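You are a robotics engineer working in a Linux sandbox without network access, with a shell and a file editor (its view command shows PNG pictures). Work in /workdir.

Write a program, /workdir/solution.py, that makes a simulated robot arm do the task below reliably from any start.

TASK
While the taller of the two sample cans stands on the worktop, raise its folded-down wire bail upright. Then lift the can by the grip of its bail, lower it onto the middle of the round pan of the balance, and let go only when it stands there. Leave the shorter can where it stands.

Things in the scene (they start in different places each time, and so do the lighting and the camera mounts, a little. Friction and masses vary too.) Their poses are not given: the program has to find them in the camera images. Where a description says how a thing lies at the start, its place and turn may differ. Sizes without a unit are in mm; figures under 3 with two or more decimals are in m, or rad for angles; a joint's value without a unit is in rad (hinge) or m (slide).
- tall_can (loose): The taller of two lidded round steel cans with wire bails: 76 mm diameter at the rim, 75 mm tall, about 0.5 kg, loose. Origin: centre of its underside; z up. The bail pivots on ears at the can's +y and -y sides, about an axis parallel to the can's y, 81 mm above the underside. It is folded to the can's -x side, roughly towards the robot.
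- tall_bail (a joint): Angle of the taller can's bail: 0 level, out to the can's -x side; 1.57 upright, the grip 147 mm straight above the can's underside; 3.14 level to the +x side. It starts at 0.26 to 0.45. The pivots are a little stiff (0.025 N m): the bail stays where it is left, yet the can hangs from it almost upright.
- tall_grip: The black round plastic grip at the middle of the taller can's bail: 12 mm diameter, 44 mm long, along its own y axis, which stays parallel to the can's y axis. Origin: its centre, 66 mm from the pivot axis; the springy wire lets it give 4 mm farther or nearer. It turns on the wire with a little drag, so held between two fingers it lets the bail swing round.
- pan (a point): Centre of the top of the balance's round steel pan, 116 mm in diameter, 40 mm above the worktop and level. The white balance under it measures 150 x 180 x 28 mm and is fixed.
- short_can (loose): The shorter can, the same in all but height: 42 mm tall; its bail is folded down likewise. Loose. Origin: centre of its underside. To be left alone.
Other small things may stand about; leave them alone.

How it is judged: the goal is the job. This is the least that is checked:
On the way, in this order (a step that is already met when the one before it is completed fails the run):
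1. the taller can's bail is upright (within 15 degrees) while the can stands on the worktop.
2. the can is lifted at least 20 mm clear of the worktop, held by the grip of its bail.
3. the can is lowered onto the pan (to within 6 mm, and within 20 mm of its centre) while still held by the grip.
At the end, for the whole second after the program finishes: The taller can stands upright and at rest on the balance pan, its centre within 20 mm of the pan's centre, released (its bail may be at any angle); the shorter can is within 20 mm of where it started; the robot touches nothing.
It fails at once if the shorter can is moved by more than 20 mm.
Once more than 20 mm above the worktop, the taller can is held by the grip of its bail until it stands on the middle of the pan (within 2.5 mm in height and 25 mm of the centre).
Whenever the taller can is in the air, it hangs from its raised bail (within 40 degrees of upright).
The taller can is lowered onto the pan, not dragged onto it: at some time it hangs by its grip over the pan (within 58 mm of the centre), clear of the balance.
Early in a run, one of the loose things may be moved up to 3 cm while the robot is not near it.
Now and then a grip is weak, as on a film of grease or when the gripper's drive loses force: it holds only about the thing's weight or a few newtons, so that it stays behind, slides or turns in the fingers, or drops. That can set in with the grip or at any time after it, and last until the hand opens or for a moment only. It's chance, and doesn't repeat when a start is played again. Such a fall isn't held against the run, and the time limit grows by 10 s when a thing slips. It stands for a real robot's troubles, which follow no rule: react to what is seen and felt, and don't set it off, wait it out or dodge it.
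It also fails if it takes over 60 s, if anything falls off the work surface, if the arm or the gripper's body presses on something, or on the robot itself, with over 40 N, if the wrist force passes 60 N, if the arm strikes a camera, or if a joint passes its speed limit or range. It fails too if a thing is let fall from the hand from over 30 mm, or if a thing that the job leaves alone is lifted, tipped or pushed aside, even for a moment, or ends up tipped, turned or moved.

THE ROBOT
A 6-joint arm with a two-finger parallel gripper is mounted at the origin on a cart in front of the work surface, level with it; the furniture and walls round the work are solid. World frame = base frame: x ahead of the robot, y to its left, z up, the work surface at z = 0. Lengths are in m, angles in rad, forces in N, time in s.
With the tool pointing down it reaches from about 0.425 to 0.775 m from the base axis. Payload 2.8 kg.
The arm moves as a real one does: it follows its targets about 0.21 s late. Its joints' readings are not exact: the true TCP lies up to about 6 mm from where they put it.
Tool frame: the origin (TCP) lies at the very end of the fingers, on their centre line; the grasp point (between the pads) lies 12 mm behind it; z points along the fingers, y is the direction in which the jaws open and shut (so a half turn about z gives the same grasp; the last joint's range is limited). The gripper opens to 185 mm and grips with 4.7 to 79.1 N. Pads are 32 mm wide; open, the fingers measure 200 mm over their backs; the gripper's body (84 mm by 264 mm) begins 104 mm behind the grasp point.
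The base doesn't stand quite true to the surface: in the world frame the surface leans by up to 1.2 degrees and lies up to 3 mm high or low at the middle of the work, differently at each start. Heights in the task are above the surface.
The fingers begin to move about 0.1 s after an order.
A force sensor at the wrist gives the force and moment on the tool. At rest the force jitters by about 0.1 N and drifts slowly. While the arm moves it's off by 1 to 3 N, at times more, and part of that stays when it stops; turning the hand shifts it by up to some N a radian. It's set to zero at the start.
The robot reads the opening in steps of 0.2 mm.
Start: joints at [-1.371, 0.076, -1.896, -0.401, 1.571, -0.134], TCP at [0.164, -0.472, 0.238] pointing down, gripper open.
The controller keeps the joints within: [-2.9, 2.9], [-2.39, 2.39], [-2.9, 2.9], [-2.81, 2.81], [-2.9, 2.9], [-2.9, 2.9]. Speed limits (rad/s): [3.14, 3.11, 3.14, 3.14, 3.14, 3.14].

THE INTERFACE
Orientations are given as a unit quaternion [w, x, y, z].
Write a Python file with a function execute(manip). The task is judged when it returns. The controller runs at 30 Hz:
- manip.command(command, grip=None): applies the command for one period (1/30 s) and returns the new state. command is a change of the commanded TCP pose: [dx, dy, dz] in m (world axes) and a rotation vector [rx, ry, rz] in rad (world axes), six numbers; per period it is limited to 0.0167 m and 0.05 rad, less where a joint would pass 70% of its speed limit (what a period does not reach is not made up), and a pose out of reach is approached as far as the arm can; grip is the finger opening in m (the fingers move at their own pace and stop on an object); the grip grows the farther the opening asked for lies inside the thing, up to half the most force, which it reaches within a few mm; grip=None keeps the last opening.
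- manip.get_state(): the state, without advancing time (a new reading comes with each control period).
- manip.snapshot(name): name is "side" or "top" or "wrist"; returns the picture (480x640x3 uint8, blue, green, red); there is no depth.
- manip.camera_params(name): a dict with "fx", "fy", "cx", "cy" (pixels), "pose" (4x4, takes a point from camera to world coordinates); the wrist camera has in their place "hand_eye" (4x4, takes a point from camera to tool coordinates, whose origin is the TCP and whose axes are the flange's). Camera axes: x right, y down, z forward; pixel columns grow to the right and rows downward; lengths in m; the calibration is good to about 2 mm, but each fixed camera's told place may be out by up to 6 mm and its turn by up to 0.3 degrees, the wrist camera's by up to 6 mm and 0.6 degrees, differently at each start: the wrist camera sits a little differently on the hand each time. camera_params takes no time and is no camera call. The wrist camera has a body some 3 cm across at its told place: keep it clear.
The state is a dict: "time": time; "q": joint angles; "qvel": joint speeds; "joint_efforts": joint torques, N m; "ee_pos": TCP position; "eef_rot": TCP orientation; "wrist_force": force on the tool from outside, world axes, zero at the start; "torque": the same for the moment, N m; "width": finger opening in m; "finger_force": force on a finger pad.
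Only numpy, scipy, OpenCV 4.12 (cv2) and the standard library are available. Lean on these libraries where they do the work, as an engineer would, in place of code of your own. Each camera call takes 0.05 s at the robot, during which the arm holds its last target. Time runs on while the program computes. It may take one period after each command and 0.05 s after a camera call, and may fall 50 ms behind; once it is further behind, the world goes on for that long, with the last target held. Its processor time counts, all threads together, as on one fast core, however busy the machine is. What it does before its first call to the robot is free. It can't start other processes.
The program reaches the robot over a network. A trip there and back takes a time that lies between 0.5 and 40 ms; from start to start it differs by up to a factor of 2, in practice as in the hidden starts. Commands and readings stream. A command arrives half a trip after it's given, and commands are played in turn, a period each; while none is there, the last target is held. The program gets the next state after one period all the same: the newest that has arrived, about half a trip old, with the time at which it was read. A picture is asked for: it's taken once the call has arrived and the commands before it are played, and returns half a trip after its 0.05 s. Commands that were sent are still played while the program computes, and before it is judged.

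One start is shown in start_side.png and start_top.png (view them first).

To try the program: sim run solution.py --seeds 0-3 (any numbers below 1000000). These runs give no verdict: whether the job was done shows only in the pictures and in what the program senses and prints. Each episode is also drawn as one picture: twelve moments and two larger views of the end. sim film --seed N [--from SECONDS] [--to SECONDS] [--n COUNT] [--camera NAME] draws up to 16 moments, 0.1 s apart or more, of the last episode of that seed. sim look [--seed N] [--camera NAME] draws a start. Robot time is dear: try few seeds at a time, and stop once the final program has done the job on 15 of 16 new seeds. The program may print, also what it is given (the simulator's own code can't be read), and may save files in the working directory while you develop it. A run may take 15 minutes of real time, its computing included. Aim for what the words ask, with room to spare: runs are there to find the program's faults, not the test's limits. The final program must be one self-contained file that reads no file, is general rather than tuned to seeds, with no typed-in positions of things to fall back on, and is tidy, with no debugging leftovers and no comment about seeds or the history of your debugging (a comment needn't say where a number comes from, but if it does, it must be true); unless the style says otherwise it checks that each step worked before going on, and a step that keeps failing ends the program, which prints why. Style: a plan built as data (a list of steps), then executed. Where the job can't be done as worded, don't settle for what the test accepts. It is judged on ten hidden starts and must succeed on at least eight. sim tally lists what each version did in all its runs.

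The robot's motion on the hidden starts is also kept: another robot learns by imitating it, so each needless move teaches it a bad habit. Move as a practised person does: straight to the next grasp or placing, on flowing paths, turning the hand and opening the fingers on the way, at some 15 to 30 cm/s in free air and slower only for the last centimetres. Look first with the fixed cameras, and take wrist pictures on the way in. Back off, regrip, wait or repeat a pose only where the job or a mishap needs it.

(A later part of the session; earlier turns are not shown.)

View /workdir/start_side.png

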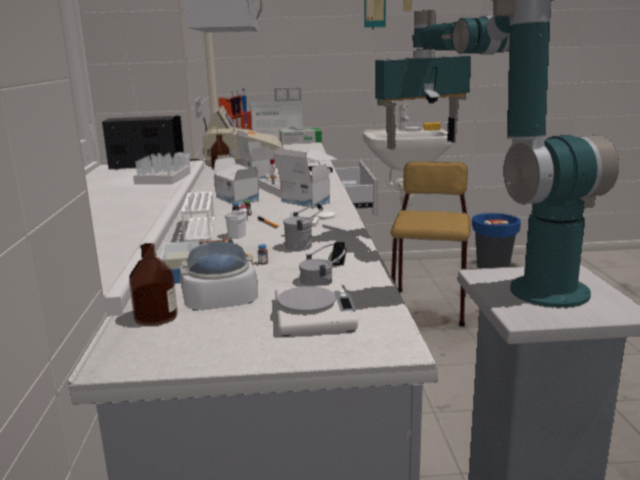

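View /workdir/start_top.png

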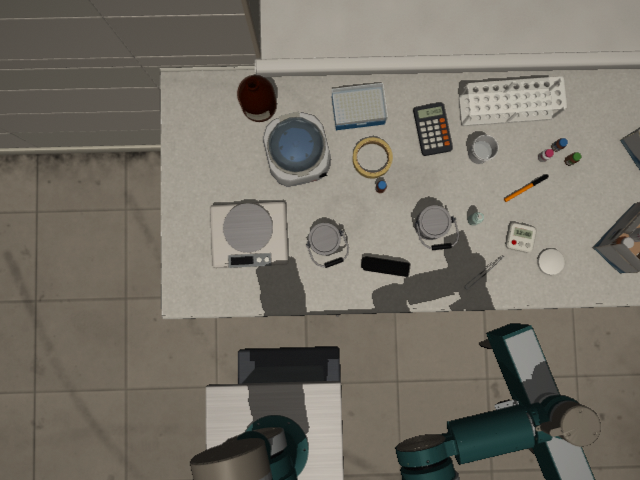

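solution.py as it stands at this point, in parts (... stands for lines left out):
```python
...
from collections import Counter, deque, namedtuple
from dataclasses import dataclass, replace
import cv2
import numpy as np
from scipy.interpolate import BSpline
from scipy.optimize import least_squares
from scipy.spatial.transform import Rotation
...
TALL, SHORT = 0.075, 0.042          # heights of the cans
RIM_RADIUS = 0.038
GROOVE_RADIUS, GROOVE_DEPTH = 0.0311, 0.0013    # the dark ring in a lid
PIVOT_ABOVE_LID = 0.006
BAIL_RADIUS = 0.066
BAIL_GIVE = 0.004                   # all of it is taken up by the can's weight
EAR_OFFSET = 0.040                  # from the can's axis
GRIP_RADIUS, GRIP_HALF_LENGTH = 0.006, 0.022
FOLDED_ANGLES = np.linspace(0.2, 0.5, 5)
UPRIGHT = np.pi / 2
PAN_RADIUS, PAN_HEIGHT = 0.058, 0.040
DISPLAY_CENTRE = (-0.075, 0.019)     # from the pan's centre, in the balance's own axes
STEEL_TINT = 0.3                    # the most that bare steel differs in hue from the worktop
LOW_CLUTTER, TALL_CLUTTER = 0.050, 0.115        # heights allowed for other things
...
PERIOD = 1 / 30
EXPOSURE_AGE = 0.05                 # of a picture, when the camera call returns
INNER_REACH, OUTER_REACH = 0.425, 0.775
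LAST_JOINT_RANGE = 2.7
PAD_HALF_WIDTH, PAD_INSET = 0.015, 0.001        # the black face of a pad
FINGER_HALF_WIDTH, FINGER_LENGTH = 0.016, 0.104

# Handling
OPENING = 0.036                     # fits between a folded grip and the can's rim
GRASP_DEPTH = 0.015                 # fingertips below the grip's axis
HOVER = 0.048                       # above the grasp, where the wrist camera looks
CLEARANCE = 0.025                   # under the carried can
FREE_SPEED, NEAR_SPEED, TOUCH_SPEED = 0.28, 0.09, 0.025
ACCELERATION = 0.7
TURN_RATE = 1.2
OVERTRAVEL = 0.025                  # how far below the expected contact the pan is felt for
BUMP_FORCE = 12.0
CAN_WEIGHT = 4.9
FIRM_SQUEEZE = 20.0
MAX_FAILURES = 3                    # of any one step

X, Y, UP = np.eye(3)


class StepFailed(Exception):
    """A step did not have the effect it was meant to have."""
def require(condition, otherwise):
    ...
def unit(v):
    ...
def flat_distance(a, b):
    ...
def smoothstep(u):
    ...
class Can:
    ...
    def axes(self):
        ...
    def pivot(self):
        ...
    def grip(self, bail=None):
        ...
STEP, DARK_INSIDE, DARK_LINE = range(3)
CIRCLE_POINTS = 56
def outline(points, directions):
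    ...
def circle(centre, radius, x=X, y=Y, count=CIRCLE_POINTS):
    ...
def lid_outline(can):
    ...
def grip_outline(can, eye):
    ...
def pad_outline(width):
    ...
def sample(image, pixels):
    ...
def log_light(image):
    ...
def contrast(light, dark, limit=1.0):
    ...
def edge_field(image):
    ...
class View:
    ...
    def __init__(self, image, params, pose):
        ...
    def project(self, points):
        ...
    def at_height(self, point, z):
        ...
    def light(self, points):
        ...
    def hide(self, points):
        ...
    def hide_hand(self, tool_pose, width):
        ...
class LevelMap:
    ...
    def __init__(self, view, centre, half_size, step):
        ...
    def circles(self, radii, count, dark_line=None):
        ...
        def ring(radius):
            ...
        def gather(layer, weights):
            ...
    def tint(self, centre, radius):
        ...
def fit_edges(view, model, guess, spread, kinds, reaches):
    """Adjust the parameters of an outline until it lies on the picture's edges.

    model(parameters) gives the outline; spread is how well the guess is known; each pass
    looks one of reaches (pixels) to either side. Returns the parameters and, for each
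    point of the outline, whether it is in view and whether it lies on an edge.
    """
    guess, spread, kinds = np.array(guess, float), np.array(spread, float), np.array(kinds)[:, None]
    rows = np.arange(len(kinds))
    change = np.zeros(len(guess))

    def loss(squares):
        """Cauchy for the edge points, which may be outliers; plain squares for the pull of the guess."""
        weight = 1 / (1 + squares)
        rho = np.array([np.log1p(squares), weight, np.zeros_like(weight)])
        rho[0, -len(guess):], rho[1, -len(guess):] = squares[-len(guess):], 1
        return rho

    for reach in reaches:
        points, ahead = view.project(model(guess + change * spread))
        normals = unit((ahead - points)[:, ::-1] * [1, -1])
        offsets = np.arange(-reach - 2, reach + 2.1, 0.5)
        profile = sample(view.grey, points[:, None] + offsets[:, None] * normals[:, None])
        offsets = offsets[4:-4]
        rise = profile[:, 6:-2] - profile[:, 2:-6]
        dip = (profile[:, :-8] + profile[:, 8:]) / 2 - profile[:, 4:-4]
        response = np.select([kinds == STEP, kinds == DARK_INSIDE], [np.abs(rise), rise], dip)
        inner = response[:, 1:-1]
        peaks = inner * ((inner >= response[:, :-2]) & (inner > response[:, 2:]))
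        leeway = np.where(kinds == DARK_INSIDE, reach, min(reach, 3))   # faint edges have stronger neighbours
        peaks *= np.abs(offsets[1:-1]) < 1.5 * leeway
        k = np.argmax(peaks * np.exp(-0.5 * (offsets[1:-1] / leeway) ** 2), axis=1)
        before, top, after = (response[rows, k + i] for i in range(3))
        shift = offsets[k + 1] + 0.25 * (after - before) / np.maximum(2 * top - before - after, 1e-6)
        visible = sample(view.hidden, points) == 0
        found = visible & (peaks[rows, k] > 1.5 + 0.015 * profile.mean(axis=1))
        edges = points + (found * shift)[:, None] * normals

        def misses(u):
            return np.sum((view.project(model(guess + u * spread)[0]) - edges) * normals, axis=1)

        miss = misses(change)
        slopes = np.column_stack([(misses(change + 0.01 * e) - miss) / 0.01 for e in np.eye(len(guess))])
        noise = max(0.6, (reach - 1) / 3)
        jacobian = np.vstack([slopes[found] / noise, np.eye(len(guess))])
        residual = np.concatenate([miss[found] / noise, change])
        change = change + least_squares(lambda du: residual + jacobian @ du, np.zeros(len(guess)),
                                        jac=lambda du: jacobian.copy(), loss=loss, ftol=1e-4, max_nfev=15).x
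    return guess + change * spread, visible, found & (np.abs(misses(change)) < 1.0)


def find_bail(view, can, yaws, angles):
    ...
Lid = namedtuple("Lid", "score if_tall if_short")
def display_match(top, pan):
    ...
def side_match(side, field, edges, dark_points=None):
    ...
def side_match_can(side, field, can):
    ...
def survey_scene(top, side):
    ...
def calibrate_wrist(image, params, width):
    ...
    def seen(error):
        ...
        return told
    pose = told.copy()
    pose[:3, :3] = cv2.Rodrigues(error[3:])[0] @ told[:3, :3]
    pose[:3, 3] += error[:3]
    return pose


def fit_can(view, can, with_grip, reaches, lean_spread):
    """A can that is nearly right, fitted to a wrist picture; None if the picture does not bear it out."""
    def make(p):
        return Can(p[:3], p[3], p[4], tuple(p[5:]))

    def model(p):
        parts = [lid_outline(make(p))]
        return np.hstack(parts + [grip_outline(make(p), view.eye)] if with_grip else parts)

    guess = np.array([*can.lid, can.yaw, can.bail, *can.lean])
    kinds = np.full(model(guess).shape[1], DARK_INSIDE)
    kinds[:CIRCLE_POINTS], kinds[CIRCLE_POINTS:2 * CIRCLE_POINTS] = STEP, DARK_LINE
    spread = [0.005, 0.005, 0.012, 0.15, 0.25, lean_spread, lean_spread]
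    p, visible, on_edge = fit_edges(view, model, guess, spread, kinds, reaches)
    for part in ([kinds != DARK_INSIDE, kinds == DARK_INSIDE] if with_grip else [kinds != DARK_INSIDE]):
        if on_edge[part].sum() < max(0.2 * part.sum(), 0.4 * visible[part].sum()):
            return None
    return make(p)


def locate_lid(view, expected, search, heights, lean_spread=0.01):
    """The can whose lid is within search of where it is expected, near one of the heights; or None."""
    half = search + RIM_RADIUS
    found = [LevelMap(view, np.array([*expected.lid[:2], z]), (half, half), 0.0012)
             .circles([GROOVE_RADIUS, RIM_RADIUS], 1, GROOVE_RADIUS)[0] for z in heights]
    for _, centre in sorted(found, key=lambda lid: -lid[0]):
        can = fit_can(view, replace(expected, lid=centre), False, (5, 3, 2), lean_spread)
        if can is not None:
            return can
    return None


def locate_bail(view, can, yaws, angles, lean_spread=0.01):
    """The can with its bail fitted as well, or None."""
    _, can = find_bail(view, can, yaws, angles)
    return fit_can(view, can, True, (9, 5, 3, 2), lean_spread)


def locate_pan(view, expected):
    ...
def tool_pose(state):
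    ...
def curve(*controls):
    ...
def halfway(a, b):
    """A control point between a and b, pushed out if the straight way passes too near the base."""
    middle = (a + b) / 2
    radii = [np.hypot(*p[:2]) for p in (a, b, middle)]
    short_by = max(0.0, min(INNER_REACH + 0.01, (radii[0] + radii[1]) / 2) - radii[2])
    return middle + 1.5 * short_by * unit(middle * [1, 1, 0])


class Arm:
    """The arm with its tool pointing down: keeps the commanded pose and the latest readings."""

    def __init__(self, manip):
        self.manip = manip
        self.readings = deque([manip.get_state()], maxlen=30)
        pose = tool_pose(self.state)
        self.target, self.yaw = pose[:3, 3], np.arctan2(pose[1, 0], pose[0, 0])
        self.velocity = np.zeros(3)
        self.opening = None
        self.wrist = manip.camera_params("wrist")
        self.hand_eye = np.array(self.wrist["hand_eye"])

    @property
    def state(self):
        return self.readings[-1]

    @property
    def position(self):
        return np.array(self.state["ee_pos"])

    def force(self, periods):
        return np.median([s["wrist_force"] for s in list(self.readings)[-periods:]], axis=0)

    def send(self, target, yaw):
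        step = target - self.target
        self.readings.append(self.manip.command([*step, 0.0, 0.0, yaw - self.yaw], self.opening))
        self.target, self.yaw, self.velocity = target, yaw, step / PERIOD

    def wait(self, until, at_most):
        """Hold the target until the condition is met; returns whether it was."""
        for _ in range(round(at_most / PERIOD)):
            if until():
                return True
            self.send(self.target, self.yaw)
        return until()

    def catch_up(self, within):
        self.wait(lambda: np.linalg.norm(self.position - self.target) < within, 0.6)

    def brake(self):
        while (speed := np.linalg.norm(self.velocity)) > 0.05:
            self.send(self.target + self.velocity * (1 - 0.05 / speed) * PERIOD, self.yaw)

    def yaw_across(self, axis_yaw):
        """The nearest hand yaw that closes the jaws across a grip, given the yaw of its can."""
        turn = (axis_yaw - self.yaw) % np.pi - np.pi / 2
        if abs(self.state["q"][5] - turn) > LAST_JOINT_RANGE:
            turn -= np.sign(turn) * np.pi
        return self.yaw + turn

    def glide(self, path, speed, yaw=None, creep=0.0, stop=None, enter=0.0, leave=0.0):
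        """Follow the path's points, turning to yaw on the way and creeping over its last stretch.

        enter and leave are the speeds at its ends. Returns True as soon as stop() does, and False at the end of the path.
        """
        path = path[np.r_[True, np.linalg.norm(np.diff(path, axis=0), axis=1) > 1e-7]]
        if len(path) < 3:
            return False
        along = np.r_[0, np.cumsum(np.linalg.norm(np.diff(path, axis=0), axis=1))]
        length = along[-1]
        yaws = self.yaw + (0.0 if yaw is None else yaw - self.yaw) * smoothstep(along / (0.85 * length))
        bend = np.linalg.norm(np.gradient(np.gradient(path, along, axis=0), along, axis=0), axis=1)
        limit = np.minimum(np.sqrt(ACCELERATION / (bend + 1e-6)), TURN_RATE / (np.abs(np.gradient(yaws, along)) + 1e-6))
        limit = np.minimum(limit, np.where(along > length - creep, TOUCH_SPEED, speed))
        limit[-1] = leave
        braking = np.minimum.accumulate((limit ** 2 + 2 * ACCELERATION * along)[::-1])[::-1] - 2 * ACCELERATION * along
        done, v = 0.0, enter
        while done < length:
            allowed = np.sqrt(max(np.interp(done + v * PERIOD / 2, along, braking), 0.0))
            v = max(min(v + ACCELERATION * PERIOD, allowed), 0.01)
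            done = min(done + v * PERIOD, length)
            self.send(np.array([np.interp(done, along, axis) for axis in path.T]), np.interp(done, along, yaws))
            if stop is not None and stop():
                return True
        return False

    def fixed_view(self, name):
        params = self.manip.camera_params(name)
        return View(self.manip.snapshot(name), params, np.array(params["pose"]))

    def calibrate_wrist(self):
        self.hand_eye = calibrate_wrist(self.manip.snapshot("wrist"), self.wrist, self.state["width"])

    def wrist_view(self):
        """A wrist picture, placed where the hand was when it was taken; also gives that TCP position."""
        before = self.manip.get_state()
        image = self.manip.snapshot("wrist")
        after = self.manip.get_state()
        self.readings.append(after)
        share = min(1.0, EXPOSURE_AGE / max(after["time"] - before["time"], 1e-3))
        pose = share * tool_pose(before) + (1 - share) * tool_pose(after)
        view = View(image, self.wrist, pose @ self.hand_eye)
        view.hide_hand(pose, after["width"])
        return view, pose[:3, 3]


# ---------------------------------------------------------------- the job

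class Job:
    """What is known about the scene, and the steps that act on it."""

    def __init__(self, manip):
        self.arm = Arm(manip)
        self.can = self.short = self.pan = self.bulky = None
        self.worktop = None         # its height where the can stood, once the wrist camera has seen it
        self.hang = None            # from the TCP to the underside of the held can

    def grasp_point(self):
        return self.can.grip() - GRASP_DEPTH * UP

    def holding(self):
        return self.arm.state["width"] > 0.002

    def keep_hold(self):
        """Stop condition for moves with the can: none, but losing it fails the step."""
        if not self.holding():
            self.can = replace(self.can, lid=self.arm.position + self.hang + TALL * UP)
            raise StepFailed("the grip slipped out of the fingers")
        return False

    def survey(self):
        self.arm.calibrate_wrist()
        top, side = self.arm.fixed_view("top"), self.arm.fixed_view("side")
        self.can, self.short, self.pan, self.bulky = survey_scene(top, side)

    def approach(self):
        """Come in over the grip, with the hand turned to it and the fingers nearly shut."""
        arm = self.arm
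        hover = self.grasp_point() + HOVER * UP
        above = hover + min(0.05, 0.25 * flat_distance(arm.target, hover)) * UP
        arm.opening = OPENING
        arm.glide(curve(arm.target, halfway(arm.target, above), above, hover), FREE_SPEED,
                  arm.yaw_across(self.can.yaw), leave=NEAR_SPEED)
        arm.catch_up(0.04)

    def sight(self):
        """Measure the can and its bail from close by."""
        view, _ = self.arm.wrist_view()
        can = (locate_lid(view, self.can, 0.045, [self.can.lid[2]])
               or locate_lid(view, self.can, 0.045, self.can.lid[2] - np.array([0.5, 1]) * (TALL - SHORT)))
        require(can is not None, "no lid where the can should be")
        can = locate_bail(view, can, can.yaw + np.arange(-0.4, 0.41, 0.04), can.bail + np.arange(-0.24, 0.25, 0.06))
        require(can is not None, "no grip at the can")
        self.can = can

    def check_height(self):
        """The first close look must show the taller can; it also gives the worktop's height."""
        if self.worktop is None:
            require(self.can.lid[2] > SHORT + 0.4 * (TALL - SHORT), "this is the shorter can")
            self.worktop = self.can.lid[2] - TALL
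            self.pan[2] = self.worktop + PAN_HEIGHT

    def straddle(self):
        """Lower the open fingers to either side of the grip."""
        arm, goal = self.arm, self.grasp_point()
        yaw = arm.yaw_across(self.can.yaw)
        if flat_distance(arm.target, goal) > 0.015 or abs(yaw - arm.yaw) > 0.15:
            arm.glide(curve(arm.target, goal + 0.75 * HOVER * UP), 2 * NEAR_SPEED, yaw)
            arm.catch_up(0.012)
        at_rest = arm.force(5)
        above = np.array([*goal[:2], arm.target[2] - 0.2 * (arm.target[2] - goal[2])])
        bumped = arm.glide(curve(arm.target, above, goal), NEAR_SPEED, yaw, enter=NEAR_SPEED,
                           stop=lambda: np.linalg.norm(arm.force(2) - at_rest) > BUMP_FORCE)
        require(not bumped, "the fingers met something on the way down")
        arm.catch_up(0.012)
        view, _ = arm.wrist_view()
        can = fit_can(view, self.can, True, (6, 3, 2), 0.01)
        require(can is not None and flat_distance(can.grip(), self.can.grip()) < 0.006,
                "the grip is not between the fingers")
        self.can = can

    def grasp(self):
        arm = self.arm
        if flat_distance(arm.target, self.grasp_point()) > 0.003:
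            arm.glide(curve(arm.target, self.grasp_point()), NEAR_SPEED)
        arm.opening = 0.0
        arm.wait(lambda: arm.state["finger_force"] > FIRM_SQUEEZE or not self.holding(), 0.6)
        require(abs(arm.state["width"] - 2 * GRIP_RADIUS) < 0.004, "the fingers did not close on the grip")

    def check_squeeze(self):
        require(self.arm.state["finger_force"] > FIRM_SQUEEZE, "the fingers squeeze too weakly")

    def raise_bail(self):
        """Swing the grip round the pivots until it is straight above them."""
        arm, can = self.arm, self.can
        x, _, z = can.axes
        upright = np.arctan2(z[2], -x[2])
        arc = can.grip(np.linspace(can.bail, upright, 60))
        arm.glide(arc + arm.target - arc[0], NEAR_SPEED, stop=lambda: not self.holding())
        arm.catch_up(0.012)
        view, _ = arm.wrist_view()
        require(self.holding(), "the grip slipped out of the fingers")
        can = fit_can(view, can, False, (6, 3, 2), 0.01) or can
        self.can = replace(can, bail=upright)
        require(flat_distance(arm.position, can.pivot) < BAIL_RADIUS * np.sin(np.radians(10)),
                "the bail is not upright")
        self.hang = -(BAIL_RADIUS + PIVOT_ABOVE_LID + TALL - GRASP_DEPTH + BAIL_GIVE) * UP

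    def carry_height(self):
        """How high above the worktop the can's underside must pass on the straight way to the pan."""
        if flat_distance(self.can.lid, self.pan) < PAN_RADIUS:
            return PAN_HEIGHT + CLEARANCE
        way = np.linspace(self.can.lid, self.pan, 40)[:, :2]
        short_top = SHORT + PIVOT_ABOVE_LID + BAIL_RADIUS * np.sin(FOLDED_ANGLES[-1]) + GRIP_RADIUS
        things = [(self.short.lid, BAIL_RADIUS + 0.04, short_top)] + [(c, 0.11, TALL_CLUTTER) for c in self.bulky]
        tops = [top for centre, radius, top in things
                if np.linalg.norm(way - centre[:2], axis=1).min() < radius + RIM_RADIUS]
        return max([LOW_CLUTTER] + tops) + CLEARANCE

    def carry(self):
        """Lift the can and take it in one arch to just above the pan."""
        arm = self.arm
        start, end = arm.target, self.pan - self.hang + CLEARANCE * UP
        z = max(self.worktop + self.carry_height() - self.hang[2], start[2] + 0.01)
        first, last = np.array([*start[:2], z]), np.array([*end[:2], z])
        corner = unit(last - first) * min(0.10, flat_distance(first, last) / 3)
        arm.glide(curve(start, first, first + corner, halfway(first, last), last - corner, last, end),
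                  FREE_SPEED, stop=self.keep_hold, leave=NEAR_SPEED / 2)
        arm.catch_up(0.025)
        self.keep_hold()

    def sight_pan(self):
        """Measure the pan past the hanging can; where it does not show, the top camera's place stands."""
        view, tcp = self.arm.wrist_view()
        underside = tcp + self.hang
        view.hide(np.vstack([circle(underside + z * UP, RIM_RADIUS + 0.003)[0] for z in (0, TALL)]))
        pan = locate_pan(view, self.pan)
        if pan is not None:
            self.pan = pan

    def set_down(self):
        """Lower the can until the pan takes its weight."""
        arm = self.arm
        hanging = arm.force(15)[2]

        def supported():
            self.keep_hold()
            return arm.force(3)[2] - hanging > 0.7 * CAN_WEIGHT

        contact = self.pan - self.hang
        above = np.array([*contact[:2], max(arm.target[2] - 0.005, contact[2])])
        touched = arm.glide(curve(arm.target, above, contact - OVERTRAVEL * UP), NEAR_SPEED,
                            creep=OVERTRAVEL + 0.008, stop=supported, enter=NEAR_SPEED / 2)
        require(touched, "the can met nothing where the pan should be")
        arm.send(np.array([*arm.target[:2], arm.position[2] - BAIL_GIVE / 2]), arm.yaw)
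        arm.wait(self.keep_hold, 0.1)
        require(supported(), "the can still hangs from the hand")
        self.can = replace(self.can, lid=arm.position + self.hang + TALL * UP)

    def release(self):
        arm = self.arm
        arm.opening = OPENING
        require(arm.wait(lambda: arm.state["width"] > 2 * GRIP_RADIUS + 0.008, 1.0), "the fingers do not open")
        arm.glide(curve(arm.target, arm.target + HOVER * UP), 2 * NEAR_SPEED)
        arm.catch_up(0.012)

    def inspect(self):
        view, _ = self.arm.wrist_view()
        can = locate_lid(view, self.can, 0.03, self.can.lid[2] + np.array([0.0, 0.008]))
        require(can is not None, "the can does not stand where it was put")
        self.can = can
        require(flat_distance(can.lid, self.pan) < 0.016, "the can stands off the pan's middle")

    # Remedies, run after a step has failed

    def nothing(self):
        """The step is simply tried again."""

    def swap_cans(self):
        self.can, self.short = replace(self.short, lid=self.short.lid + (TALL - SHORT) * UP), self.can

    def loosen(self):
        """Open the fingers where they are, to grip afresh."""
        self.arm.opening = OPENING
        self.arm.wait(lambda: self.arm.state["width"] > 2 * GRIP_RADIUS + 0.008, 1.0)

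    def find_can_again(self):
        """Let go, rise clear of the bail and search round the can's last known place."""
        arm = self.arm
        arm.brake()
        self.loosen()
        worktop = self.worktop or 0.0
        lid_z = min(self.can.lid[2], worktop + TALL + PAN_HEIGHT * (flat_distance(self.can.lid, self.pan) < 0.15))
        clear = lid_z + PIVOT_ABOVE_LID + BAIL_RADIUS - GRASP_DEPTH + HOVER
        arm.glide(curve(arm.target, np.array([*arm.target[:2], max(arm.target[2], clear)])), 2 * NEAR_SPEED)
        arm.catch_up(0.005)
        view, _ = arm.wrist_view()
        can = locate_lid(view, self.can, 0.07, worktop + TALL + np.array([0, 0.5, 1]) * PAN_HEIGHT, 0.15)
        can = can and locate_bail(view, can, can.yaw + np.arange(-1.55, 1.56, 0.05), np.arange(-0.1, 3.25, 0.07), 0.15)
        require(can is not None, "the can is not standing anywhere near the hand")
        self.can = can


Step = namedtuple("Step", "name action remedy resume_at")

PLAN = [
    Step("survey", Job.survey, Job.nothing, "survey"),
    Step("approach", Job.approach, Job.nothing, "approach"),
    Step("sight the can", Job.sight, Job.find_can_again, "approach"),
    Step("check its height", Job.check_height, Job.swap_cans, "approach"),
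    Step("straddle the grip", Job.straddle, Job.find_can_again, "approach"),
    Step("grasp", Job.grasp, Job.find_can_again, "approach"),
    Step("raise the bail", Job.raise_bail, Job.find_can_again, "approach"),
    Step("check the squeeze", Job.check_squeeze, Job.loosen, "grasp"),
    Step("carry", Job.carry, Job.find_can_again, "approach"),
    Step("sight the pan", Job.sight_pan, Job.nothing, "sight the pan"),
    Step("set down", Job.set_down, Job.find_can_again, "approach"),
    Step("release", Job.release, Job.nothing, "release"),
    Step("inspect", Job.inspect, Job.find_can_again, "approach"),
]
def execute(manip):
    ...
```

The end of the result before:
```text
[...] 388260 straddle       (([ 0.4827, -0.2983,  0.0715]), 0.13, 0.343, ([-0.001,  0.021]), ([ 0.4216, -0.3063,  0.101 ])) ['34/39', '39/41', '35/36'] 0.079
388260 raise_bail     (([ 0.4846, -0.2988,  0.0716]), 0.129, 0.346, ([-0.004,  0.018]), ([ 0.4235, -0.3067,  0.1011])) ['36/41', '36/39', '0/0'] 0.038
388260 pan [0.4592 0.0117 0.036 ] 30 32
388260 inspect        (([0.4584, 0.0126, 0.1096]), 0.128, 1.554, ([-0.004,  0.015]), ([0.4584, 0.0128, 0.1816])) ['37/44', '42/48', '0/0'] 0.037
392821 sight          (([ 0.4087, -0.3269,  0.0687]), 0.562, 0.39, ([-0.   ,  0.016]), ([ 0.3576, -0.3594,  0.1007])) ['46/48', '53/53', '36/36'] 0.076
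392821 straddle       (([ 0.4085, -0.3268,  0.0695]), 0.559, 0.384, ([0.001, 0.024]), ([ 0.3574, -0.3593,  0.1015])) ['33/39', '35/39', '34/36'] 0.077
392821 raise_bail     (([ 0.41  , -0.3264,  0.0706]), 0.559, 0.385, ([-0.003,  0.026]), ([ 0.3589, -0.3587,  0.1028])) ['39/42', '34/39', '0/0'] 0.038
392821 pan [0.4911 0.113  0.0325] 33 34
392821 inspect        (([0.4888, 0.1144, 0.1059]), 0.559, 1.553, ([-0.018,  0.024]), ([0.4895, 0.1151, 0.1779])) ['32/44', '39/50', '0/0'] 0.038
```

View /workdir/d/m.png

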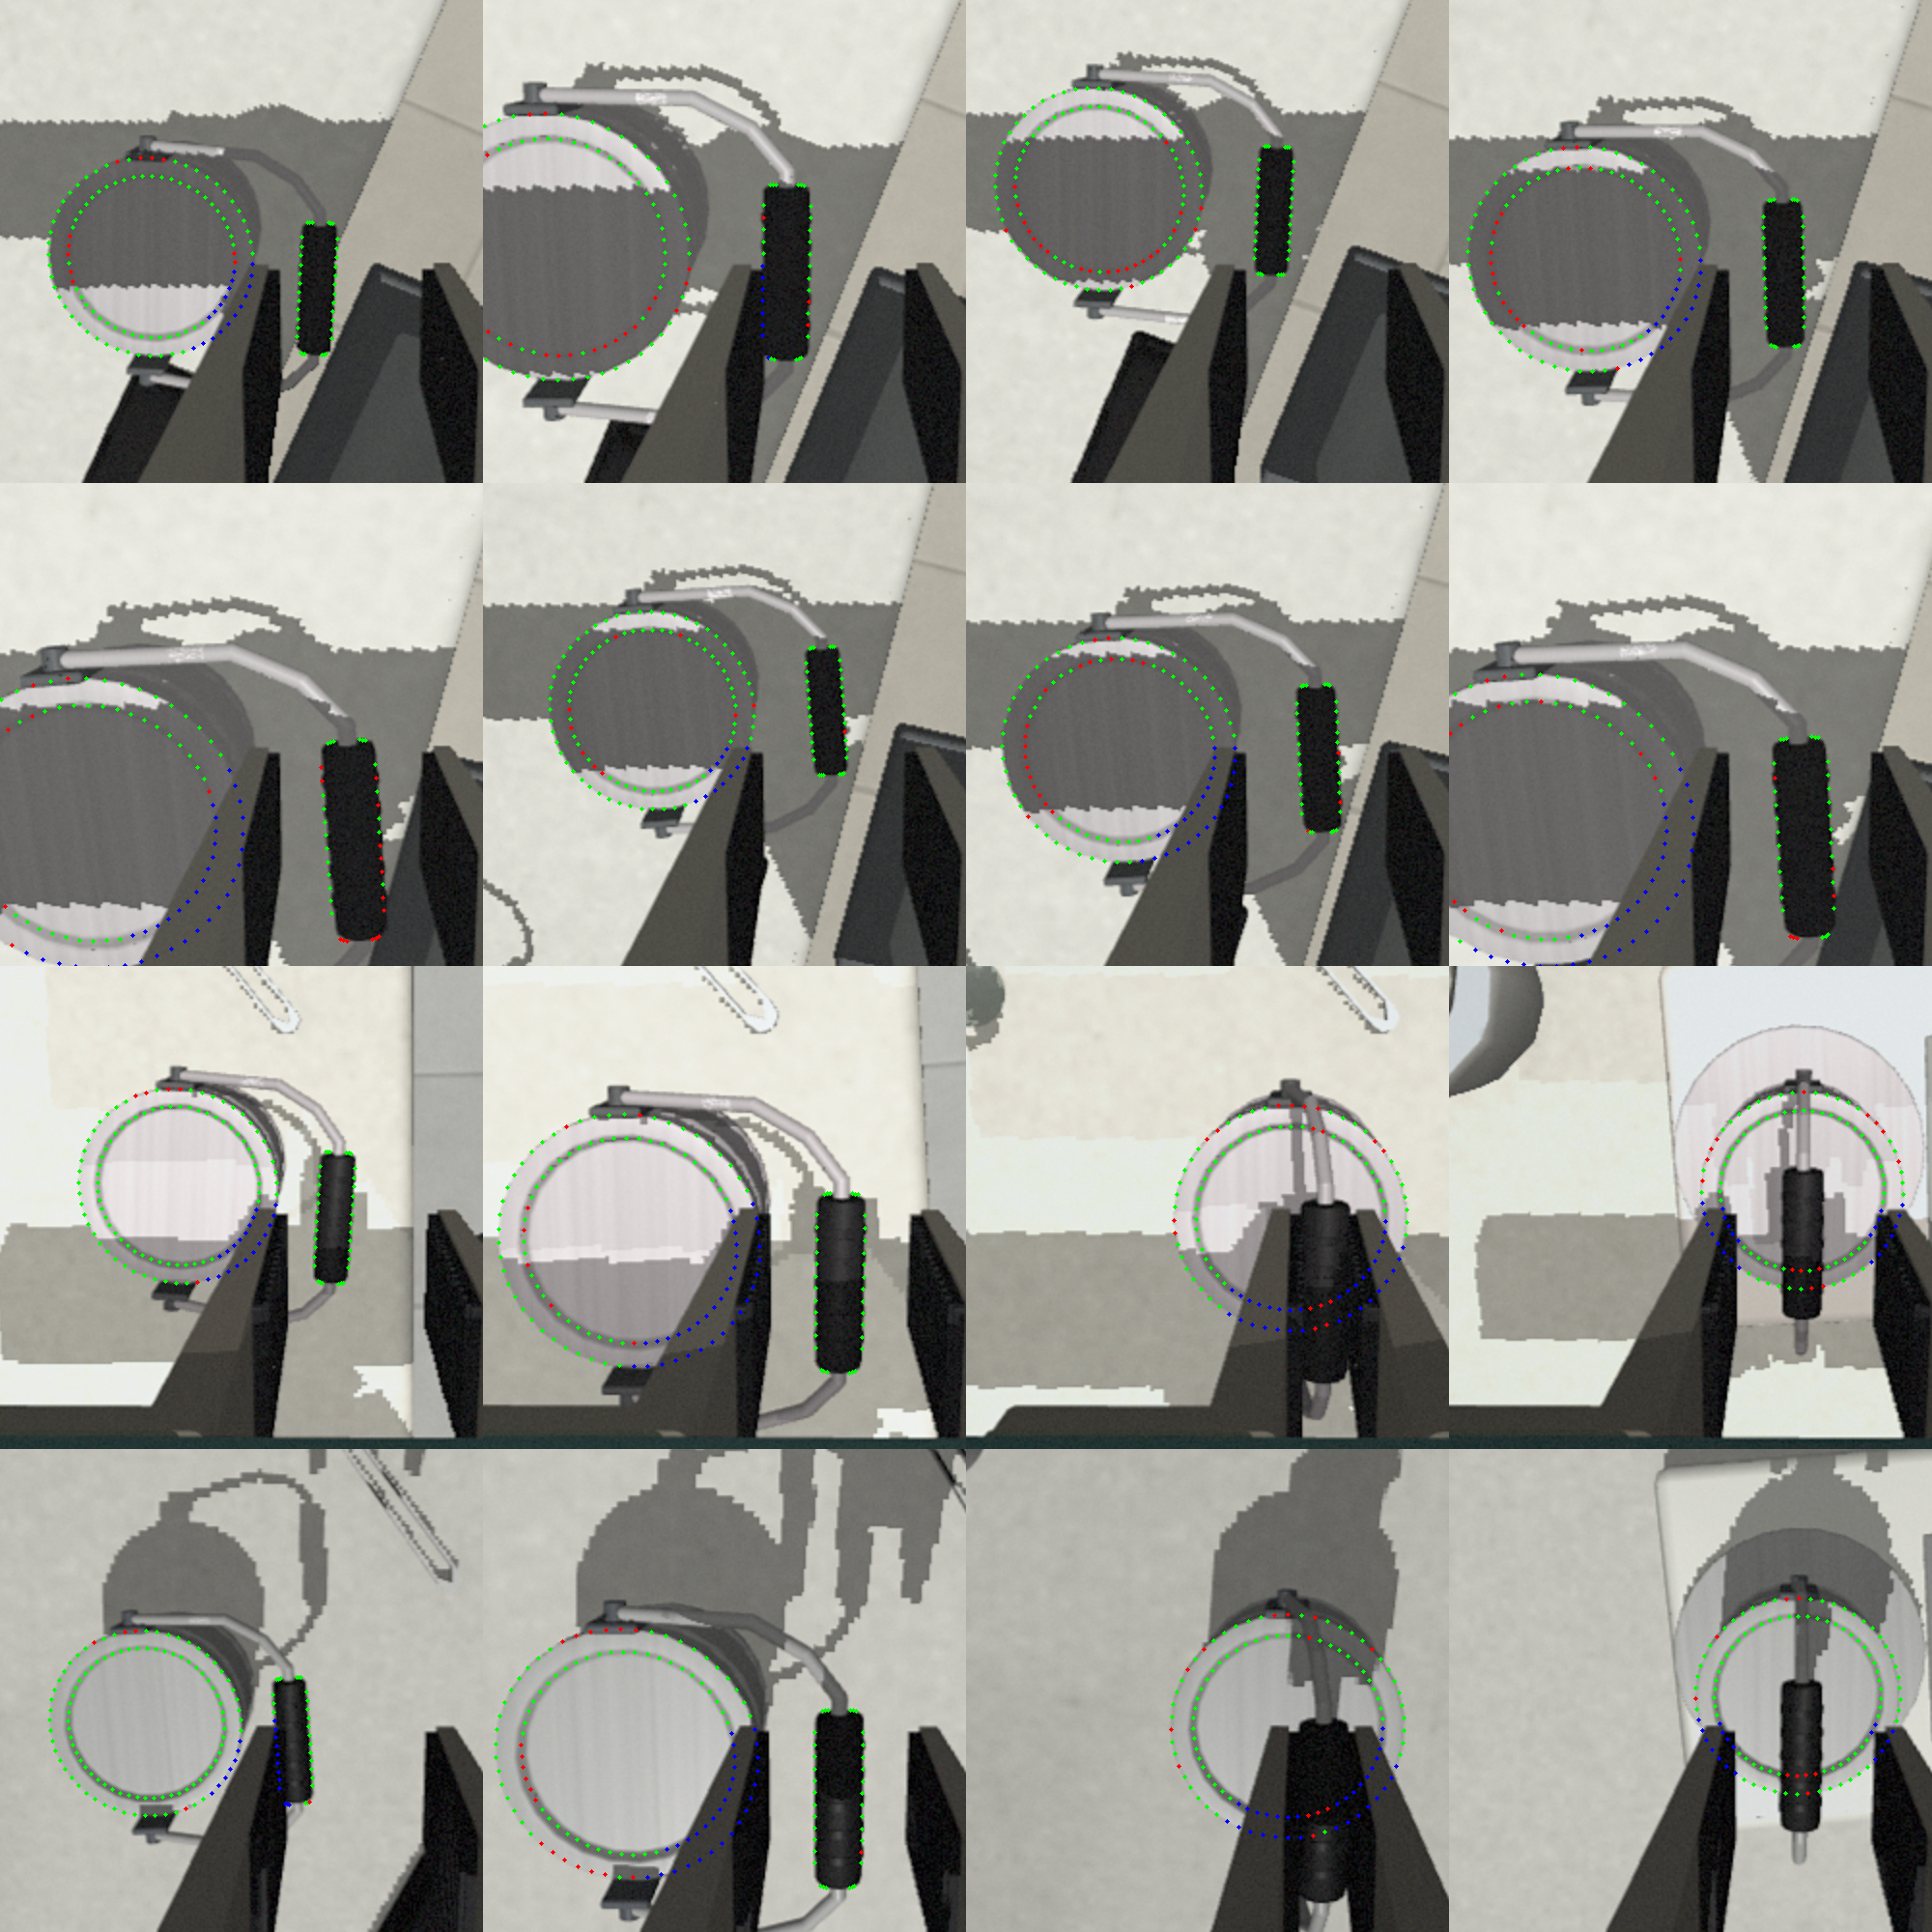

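```bash
cd /workdir; python3 - <<'E'
s=open('solution.py').read()
def rep(a,b):
    global s
    assert s.count(a)==1,(a,s.count(a)); s=s.replace(a,b)
rep('''    guess = np.array([*can.lid, can.yaw, can.bail, *can.lean])
''','''    leaning = np.hypot(*can.lean) > 0.08
    guess = np.array([*can.lid, can.yaw, can.bail, *(can.lean if leaning else (0, 0))])
    lean_spread = 0.15 if leaning or may_lean else 0.01
''')
rep("def fit_can(view, can, with_grip, reaches, lean_spread):","def fit_can(view, can, with_grip, reaches, may_lean=False):")
rep("heights, lean_spread=0.01):","heights, may_lean=False):")
rep("angles, lean_spread=0.01):","angles, may_lean=False):")
rep("(5, 3, 2), lean_spread)","(5, 3, 2), may_lean)")
rep("(9, 5, 3, 2), lean_spread)","(9, 5, 3, 2), may_lean)")
rep("PAN_HEIGHT, 0.15)","PAN_HEIGHT, True)")
rep("0.07), 0.15)","0.07), True)")
rep("False, (6, 3, 2), 0.01)","False, (6, 3, 2))")
rep("np.abs(misses(change)) < 1.0","np.abs(misses(change)) < 1.2")
rep("HOVER = 0.048                       # above the grasp, where the wrist camera looks\n","""HOVER = 0.062                       # above the grasp, for the first close look
POISE = 0.025                       # above the grasp, for the last look: the fingertips just clear the grip
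RETREAT = 0.05
""")
rep("arm.target + HOVER * UP), 2","arm.target + RETREAT * UP), 2")
rep("- GRASP_DEPTH + HOVER","- GRASP_DEPTH + RETREAT")
a=s.index('    def sight(self)');b=s.index('    def check_height')
s=s[:a]+'''    def sight(self):
        """Measure the can and its bail from close by."""
        view, _ = self.arm.wrist_view()
        can = (locate_lid(view, self.can, 0.045, [self.can.lid[2]])
               or locate_lid(view, self.can, 0.045, self.can.lid[2] - np.array([0.5, 1]) * (TALL - SHORT)))
        require(can is not None, "no lid where the can should be")
        whole = locate_bail(view, can, can.yaw + np.arange(-0.4, 0.41, 0.04), can.bail + np.arange(-0.24, 0.25, 0.06))
        behind_a_finger = flat_distance(can.lid, self.can.lid) > 0.008
        require(whole is not None or behind_a_finger, "no grip at the can")
        self.can = whole or can

'''+s[b:]
a=s.index('    def straddle(self)');b=s.index('    def grasp(self)')
s=s[:a]+'''    def descend(self, height, speed, leave=0.0):
        """Move over the grasp point first, then down to the given height above it."""
        arm, goal = self.arm, self.grasp_point() + height * UP
        over = np.array([*goal[:2], max(goal[2], 0.7 * arm.target[2] + 0.3 * goal[2])])
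        before = arm.force(5)
        bumped = arm.glide(curve(arm.target, over, goal), speed, arm.yaw_across(self.can.yaw),
                           stop=lambda: np.linalg.norm(arm.force(2) - before) > BUMP_FORCE,
                           enter=min(np.linalg.norm(arm.velocity), speed), leave=leave)
        require(not bumped, "the fingers met something on the way down")
        arm.catch_up(0.016)

    def close_in(self):
        self.descend(POISE, 1.5 * NEAR_SPEED, leave=NEAR_SPEED)

    def check_aim(self):
        arm = self.arm
        require(flat_distance(arm.target, self.grasp_point()) < 0.007
                and abs(arm.yaw_across(self.can.yaw) - arm.yaw) < 0.12, "the grip is not below the fingers")

    def straddle(self):
        """Lower the open fingers to either side of the grip."""
        arm = self.arm
        arm.wait(lambda: flat_distance(arm.position, self.grasp_point()) < 0.009, 0.4)
        self.descend(0.0, NEAR_SPEED)
        view, _ = arm.wrist_view()
        can = fit_can(view, self.can, True, (6, 3, 2))
        require(can is not None and flat_distance(can.grip(), self.can.grip()) < 0.006,
                "the grip is not between the fingers")
        self.can = can

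'''+s[b:]
rep("arm.yaw_across(self.can.yaw), leave=NEAR_SPEED)\n        arm.catch_up(0.04)","arm.yaw_across(self.can.yaw), leave=1.5 * NEAR_SPEED)")
rep('''    Step("straddle the grip"''','''    Step("close in", Job.close_in, Job.find_can_again, "approach"),
    Step("sight the can again", Job.sight, Job.find_can_again, "approach"),
    Step("check the aim", Job.check_aim, Job.nothing, "close in"),
    Step("straddle the grip"''')
rep('''        self.target, self.yaw, self.velocity = target, yaw, step / PERIOD
''','''        self.target, self.yaw, self.velocity = target, yaw, step / PERIOD
''')
rep("enter=min(np.linalg.norm(arm.velocity), speed), leave=leave)","enter=min(arm.speed(), speed), leave=leave)")
rep('''    def send(self''','''    def speed(self):
        earlier, latest = self.readings[-2], self.readings[-1]
        return np.linalg.norm(latest["ee_pos"] - earlier["ee_pos"]) / max(latest["time"] - earlier["time"], PERIOD)

    def send(self''')
rep("MAX_FAILURES = 3","MAX_FAILURES = 4")
open('solution.py','w').write(s)
E
sed -i 's/0.07),.15)/0.07),True)/' replay.py
python3 mkdev.py; sim run dev.py --seeds 3,6,10,11 | cut -c1-215 | grep -v -e check_ -e approach -e 'drawn'
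```

```text
seed 3: ran (10.64 s, 0.34 s of it while the program computed)
  peaks (forces smoothed over 0.04 s; joint_speed as a share of its limit): {'wrist_N': 7.81, 'joint_speed': 0.26}
  printed:
     0.00 survey         lid [ 0.3793 -0.3186  0.075 ] yaw 0.400 bail 0.275 lean [0. 0.] pan [0.4165 0.1319 0.04  ] tcp [ 0.1638 -0.4719  0.2377] F [0. 0. 0.] w 0.1846 ff 0
     1.57 sight          lid [ 0.3783 -0.3156  0.0627] yaw 0.350 bail 0.341 lean [ 0. -0.] pan [0.4165 0.1319 0.04  ] tcp [ 0.3166 -0.3503  0.1724] F [ 0.2 -0.2  0. ] w 0.0360 ff 0
     1.71 close_in       lid [ 0.3783 -0.3156  0.0627] yaw 0.350 bail 0.341 lean [ 0. -0.] pan [0.4165 0.1319 0.0277] tcp [ 0.3212 -0.3392  0.1162] F [-0.3 -0.  -1. ] w 0.0360 ff 0
     2.21 sight          lid [ 0.3993 -0.3241  0.0649] yaw 0.351 bail 0.348 lean [-0.   -0.01] pan [0.4165 0.1319 0.0277] tcp [ 0.3207 -0.3381  0.1095] F [-0.  0. -1.] w 0.0360 ff 0
    'check the aim' failed: the grip is not below the fingers
     2.34 nothing        lid [ 0.3993 -0.3241  0.0649] yaw 0.351 bail 0.348 lean [-0.   -0.01] pan [0.4165 0.1319 0.0277] tcp [ 0.3207 -0.3381  0.1095] F [-0.  0. -1.] w 0.0360 ff 0
     2.34 close_in       lid [ 0.3993 -0.3241  0.0649] yaw 0.351 bail 0.348 lean [-0.   -0.01] pan [0.4165 0.1319 0.0277] tcp [ 0.3262 -0.3391  0.1023] F [-1.2  0.4 -0.8] w 0.0360 ff 0
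     2.61 sight          lid [ 0.3991 -0.3237  0.064 ] yaw 0.349 bail 0.341 lean [ 0. -0.] pan [0.4165 0.1319 0.0277] tcp [ 0.333  -0.3426  0.1033] F [-0.5  0.3 -0.7] w 0.0360 ff 0
     2.74 straddle       lid [ 0.399  -0.3237  0.0643] yaw 0.346 bail 0.342 lean [ 0.   -0.01] pan [0.4165 0.1319 0.0277] tcp [ 0.3408 -0.3461  0.0833] F [-0.6 -0.  -0.3] w 0.0360 ff 0
     3.23 grasp          lid [ 0.399  -0.3237  0.0643] yaw 0.346 bail 0.342 lean [ 0.   -0.01] pan [0.4165 0.1319 0.0277] tcp [ 0.3408 -0.3459  0.0782] F [-0.1 -0.2 -0. ] w 0.0113 ff 40
     3.56 raise_bail     lid [ 0.4014 -0.3234  0.0638] yaw 0.346 bail 1.579 lean [-0. -0.] pan [0.4165 0.1319 0.0277] tcp [ 0.3942 -0.3272  0.1233] F [-0.5  0.7 -0.3] w 0.0113 ff 40
     4.71 carry          lid [ 0.4014 -0.3234  0.0638] yaw 0.346 bail 1.579 lean [-0. -0.] pan [0.4165 0.1319 0.0277] tcp [0.4179 0.1241 0.2107] F [ 0.2  0.5 -6.2] w 0.0113 ff 40
     7.34 sight_pan      lid [ 0.4014 -0.3234  0.0638] yaw 0.346 bail 1.579 lean [-0. -0.] pan [0.4188 0.1376 0.0309] tcp [0.4169 0.1278 0.2013] F [ 0.2  0.5 -6.4] w 0.0113 ff 40
     7.42 set_down       lid [0.4192 0.1366 0.1039] yaw 0.346 bail 1.579 lean [-0. -0.] pan [0.4188 0.1376 0.0309] tcp [0.4192 0.1366 0.1649] F [ 0.6 -0.5 -0.6] w 0.0113 ff 40
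     8.36 release        lid [0.4192 0.1366 0.1039] yaw 0.346 bail 1.579 lean [-0. -0.] pan [0.4188 0.1376 0.0309] tcp [0.4195 0.1369 0.2054] F [ 0.4 -0.2  0.7] w 0.0360 ff 0
     9.19 inspect        lid [0.4192 0.1375 0.1052] yaw 0.346 bail 1.579 lean [-0. -0.] pan [0.4188 0.1376 0.0309] tcp [0.4196 0.1369 0.2114] F [ 0.2 -0.2  0.7] w 0.0360 ff 0
    Done: the taller can stands on the pan.
    rec 343065
seed 6: ran (10.88 s, 0.36 s of it while the program computed)
  peaks (forces smoothed over 0.04 s; joint_speed as a share of its limit): {'wrist_N': 7.81, 'joint_speed': 0.29}
  printed:
     0.00 survey         lid [ 0.4958 -0.0458  0.075 ] yaw 0.000 bail 0.500 lean [0. 0.] pan [0.5855 0.1179 0.04  ] tcp [ 0.1637 -0.4719  0.2377] F [0. 0. 0.] w 0.1846 ff 0
     2.62 sight          lid [ 0.4991 -0.0406  0.0688] yaw 0.017 bail 0.368 lean [0. 0.] pan [0.5855 0.1179 0.04  ] tcp [ 0.4363 -0.0575  0.1823] F [1.6 0.6 1.1] w 0.0360 ff 0
     2.77 close_in       lid [ 0.4991 -0.0406  0.0688] yaw 0.017 bail 0.368 lean [0. 0.] pan [0.5855 0.1179 0.0338] tcp [ 0.4387 -0.0429  0.1216] F [ 0.7 -0.5 -0.5] w 0.0360 ff 0
     3.33 sight          lid [ 0.5226 -0.0432  0.0714] yaw 0.019 bail 0.367 lean [0.   0.01] pan [0.5855 0.1179 0.0338] tcp [ 0.4382 -0.0426  0.1155] F [ 0.7 -0.2 -0.5] w 0.0360 ff 0
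    'check the aim' failed: the grip is not below the fingers
     3.48 nothing        lid [ 0.5226 -0.0432  0.0714] yaw 0.019 bail 0.367 lean [0.   0.01] pan [0.5855 0.1179 0.0338] tcp [ 0.4382 -0.0426  0.1155] F [ 0.7 -0.2 -0.5] w 0.0360 ff 0
     3.48 close_in       lid [ 0.5226 -0.0432  0.0714] yaw 0.019 bail 0.367 lean [0.   0.01] pan [0.5855 0.1179 0.0338] tcp [ 0.4456 -0.0429  0.1103] F [-0.1 -0.5 -0.7] w 0.0360 ff 0
     3.77 sight          lid [ 0.5227 -0.0432  0.0708] yaw 0.023 bail 0.365 lean [-0.    0.01] pan [0.5855 0.1179 0.0338] tcp [ 0.4548 -0.0442  0.1119] F [ 0.1 -0.6  0.2] w 0.0360 ff 0
     3.92 straddle       lid [ 0.5222 -0.0428  0.0695] yaw 0.017 bail 0.363 lean [-0.    0.01] pan [0.5855 0.1179 0.0338] tcp [ 0.4623 -0.0452  0.0921] F [ 0.7 -0.   0.4] w 0.0360 ff 0
     4.42 grasp          lid [ 0.5222 -0.0428  0.0695] yaw 0.017 bail 0.363 lean [-0.    0.01] pan [0.5855 0.1179 0.0338] tcp [ 0.4618 -0.0451  0.0873] F [ 0.8 -0.6  0.3] w 0.0113 ff 40
     4.76 raise_bail     lid [ 0.5217 -0.0426  0.0704] yaw 0.017 bail 1.565 lean [-0.    0.01] pan [0.5855 0.1179 0.0338] tcp [ 0.5176 -0.0438  0.1286] F [-0.4  0.5  0.1] w 0.0113 ff 40
     5.92 carry          lid [ 0.5217 -0.0426  0.0704] yaw 0.017 bail 1.565 lean [-0.    0.01] pan [0.5855 0.1179 0.0338] tcp [0.5787 0.0996 0.2039] F [ 1.1  1.3 -4.9] w 0.0113 ff 40
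     7.35 sight_pan      lid [ 0.5217 -0.0426  0.0704] yaw 0.017 bail 1.565 lean [-0.    0.01] pan [0.5786 0.1192 0.0401] tcp [0.581  0.1088 0.1997] F [ 1.1  1.3 -4.9] w 0.0113 ff 40
     7.44 set_down       lid [0.5797 0.1187 0.1076] yaw 0.017 bail 1.565 lean [-0.    0.01] pan [0.5786 0.1192 0.0401] tcp [0.5797 0.1187 0.1686] F [ 1.  -0.5 -0.1] w 0.0113 ff 40
     8.57 release        lid [0.5797 0.1187 0.1076] yaw 0.017 bail 1.565 lean [-0.    0.01] pan [0.5786 0.1192 0.0401] tcp [0.5795 0.1187 0.2083] F [ 1.7 -0.4  0.6] w 0.0360 ff 0
     9.41 inspect        lid [0.5775 0.1198 0.1075] yaw 0.017 bail 1.565 lean [0. 0.] pan [0.5786 0.1192 0.0401] tcp [0.5796 0.1187 0.215 ] F [ 1.6 -0.7  0.6] w 0.0360 ff 0
    Done: the taller can stands on the pan.
    rec 374402
seed 10: ran (10.05 s, 0.4 s of it while the program computed)
  peaks (forces smoothed over 0.04 s; joint_speed as a share of its limit): {'wrist_N': 7.84, 'joint_speed': 0.27}
  printed:
     0.00 survey         lid [ 0.4762 -0.2813  0.075 ] yaw 0.120 bail 0.425 lean [0. 0.] pan [0.511  0.0372 0.04  ] tcp [ 0.1637 -0.4719  0.2377] F [0. 0. 0.] w 0.1846 ff 0
     2.01 sight          lid [ 0.4765 -0.2859  0.0657] yaw 0.057 bail 0.420 lean [0.01 0.01] pan [0.511  0.0372 0.04  ] tcp [ 0.4098 -0.2959  0.1806] F [0.9 1.3 0.2] w 0.0360 ff 0
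     2.14 close_in       lid [ 0.4765 -0.2859  0.0657] yaw 0.057 bail 0.420 lean [0.01 0.01] pan [0.511  0.0372 0.0307] tcp [ 0.4171 -0.2905  0.1232] F [ 0.6  0.2 -0.3] w 0.0360 ff 0
     2.64 sight          lid [ 0.476  -0.2863  0.0676] yaw 0.051 bail 0.420 lean [0.01 0.  ] pan [0.511  0.0372 0.0307] tcp [ 0.4168 -0.2901  0.1169] F [ 0.3  0.5 -1.1] w 0.0360 ff 0
     2.73 straddle       lid [ 0.476  -0.2862  0.0682] yaw 0.049 bail 0.420 lean [0.01 0.  ] pan [0.511  0.0372 0.0307] tcp [ 0.416  -0.2894  0.0918] F [-0.1 -0.  -0.4] w 0.0360 ff 0
     3.22 grasp          lid [ 0.476  -0.2862  0.0682] yaw 0.049 bail 0.420 lean [0.01 0.  ] pan [0.511  0.0372 0.0307] tcp [ 0.4164 -0.2898  0.0872] F [0.2 0.3 0. ] w 0.0115 ff 37
     3.52 raise_bail     lid [ 0.4761 -0.2872  0.0687] yaw 0.049 bail 1.567 lean [-0.    0.01] pan [0.511  0.0372 0.0307] tcp [ 0.4705 -0.2881  0.1255] F [-1.2  0.5 -0.3] w 0.0113 ff 40
     4.59 carry          lid [ 0.4761 -0.2872  0.0687] yaw 0.049 bail 1.567 lean [-0.    0.01] pan [0.511  0.0372 0.0307] tcp [0.5112 0.0309 0.2121] F [ 0.6  1.  -5.9] w 0.0113 ff 40
     6.76 sight_pan      lid [ 0.4761 -0.2872  0.0687] yaw 0.049 bail 1.567 lean [-0.    0.01] pan [0.5094 0.0349 0.0355] tcp [0.5107 0.0342 0.2034] F [-0.2  1.1 -6.7] w 0.0113 ff 40
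     6.84 set_down       lid [0.5102 0.0352 0.1079] yaw 0.049 bail 1.567 lean [-0.    0.01] pan [0.5094 0.0349 0.0355] tcp [0.5102 0.0352 0.1689] F [ 0.6  1.1 -0.3] w 0.0113 ff 40
     7.78 release        lid [0.5102 0.0352 0.1079] yaw 0.049 bail 1.567 lean [-0.    0.01] pan [0.5094 0.0349 0.0355] tcp [0.5101 0.0344 0.2094] F [0.1 0.3 0.9] w 0.0360 ff 0
     8.61 inspect        lid [0.5088 0.0358 0.1094] yaw 0.049 bail 1.567 lean [0. 0.] pan [0.5094 0.0349 0.0355] tcp [0.5102 0.0344 0.2149] F [-0.2  0.4  0.9] w 0.0360 ff 0
    Done: the taller can stands on the pan.
    rec 378326
seed 11: ran (10.12 s, 0.35 s of it while the program computed)
  peaks (forces smoothed over 0.04 s; joint_speed as a share of its limit): {'wrist_N': 7.79, 'joint_speed': 0.47}
  printed:
     0.00 survey         lid [ 0.4165 -0.2239  0.075 ] yaw -0.360 bail 0.500 lean [0. 0.] pan [0.4952 0.021  0.04  ] tcp [ 0.1637 -0.4719  0.2377] F [0. 0. 0.] w 0.1846 ff 0
     2.08 sight          lid [ 0.4275 -0.2214  0.0622] yaw -0.351 bail 0.363 lean [-0. -0.] pan [0.4952 0.021  0.04  ] tcp [ 0.3577 -0.2148  0.186 ] F [0.2 1.3 0.9] w 0.0360 ff 0
     2.21 close_in       lid [ 0.4275 -0.2214  0.0622] yaw -0.351 bail 0.363 lean [-0. -0.] pan [0.4952 0.021  0.0272] tcp [ 0.3696 -0.2015  0.1162] F [-0.2  0.1 -0.3] w 0.0360 ff 0
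     2.81 sight          lid [ 0.4271 -0.2222  0.0647] yaw -0.352 bail 0.355 lean [-0.  0.] pan [0.4952 0.021  0.0272] tcp [ 0.3692 -0.2008  0.1095] F [-0.2  0.3 -0.6] w 0.0360 ff 0
     2.89 straddle       lid [ 0.4271 -0.2222  0.0652] yaw -0.350 bail 0.365 lean [-0.01 -0.  ] pan [0.4952 0.021  0.0272] tcp [ 0.3697 -0.2009  0.0859] F [-0.6  0.3 -0.6] w 0.0360 ff 0
     3.34 grasp          lid [ 0.4271 -0.2222  0.0652] yaw -0.350 bail 0.365 lean [-0.01 -0.  ] pan [0.4952 0.021  0.0272] tcp [ 0.3697 -0.201   0.0803] F [-1.   0.6  0.2] w 0.0113 ff 40
     3.67 raise_bail     lid [ 0.4269 -0.2239  0.0667] yaw -0.350 bail 1.577 lean [-0.    0.01] pan [0.4952 0.021  0.0272] tcp [ 0.4212 -0.2209  0.1214] F [-1.4  1.7 -0.1] w 0.0113 ff 40
     4.83 carry          lid [ 0.4269 -0.2239  0.0667] yaw -0.350 bail 1.577 lean [-0.    0.01] pan [0.4952 0.021  0.0272] tcp [0.4947 0.015  0.2082] F [-0.   2.  -6.1] w 0.0113 ff 40
     6.79 sight_pan      lid [ 0.4269 -0.2239  0.0667] yaw -0.350 bail 1.577 lean [-0.    0.01] pan [0.5017 0.0229 0.0287] tcp [0.4945 0.0177 0.1999] F [-0.1  1.1 -7.4] w 0.0113 ff 40
     6.87 set_down       lid [0.5019 0.0222 0.1016] yaw -0.350 bail 1.577 lean [-0.    0.01] pan [0.5017 0.0229 0.0287] tcp [0.5019 0.0222 0.1626] F [-0.6 -0.2 -0.3] w 0.0113 ff 40
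     7.83 release        lid [0.5019 0.0222 0.1016] yaw -0.350 bail 1.577 lean [-0.    0.01] pan [0.5017 0.0229 0.0287] tcp [0.5021 0.0222 0.2025] F [-1.2  0.3  1.2] w 0.0360 ff 0
     8.67 inspect        lid [0.501  0.0214 0.1042] yaw -0.350 bail 1.577 lean [-0.  0.] pan [0.5017 0.0229 0.0287] tcp [0.5022 0.0222 0.2084] F [-1.2  0.5  1.2] w 0.0360 ff 0
    Done: the taller can stands on the pan.
    rec 336381
4 run
```

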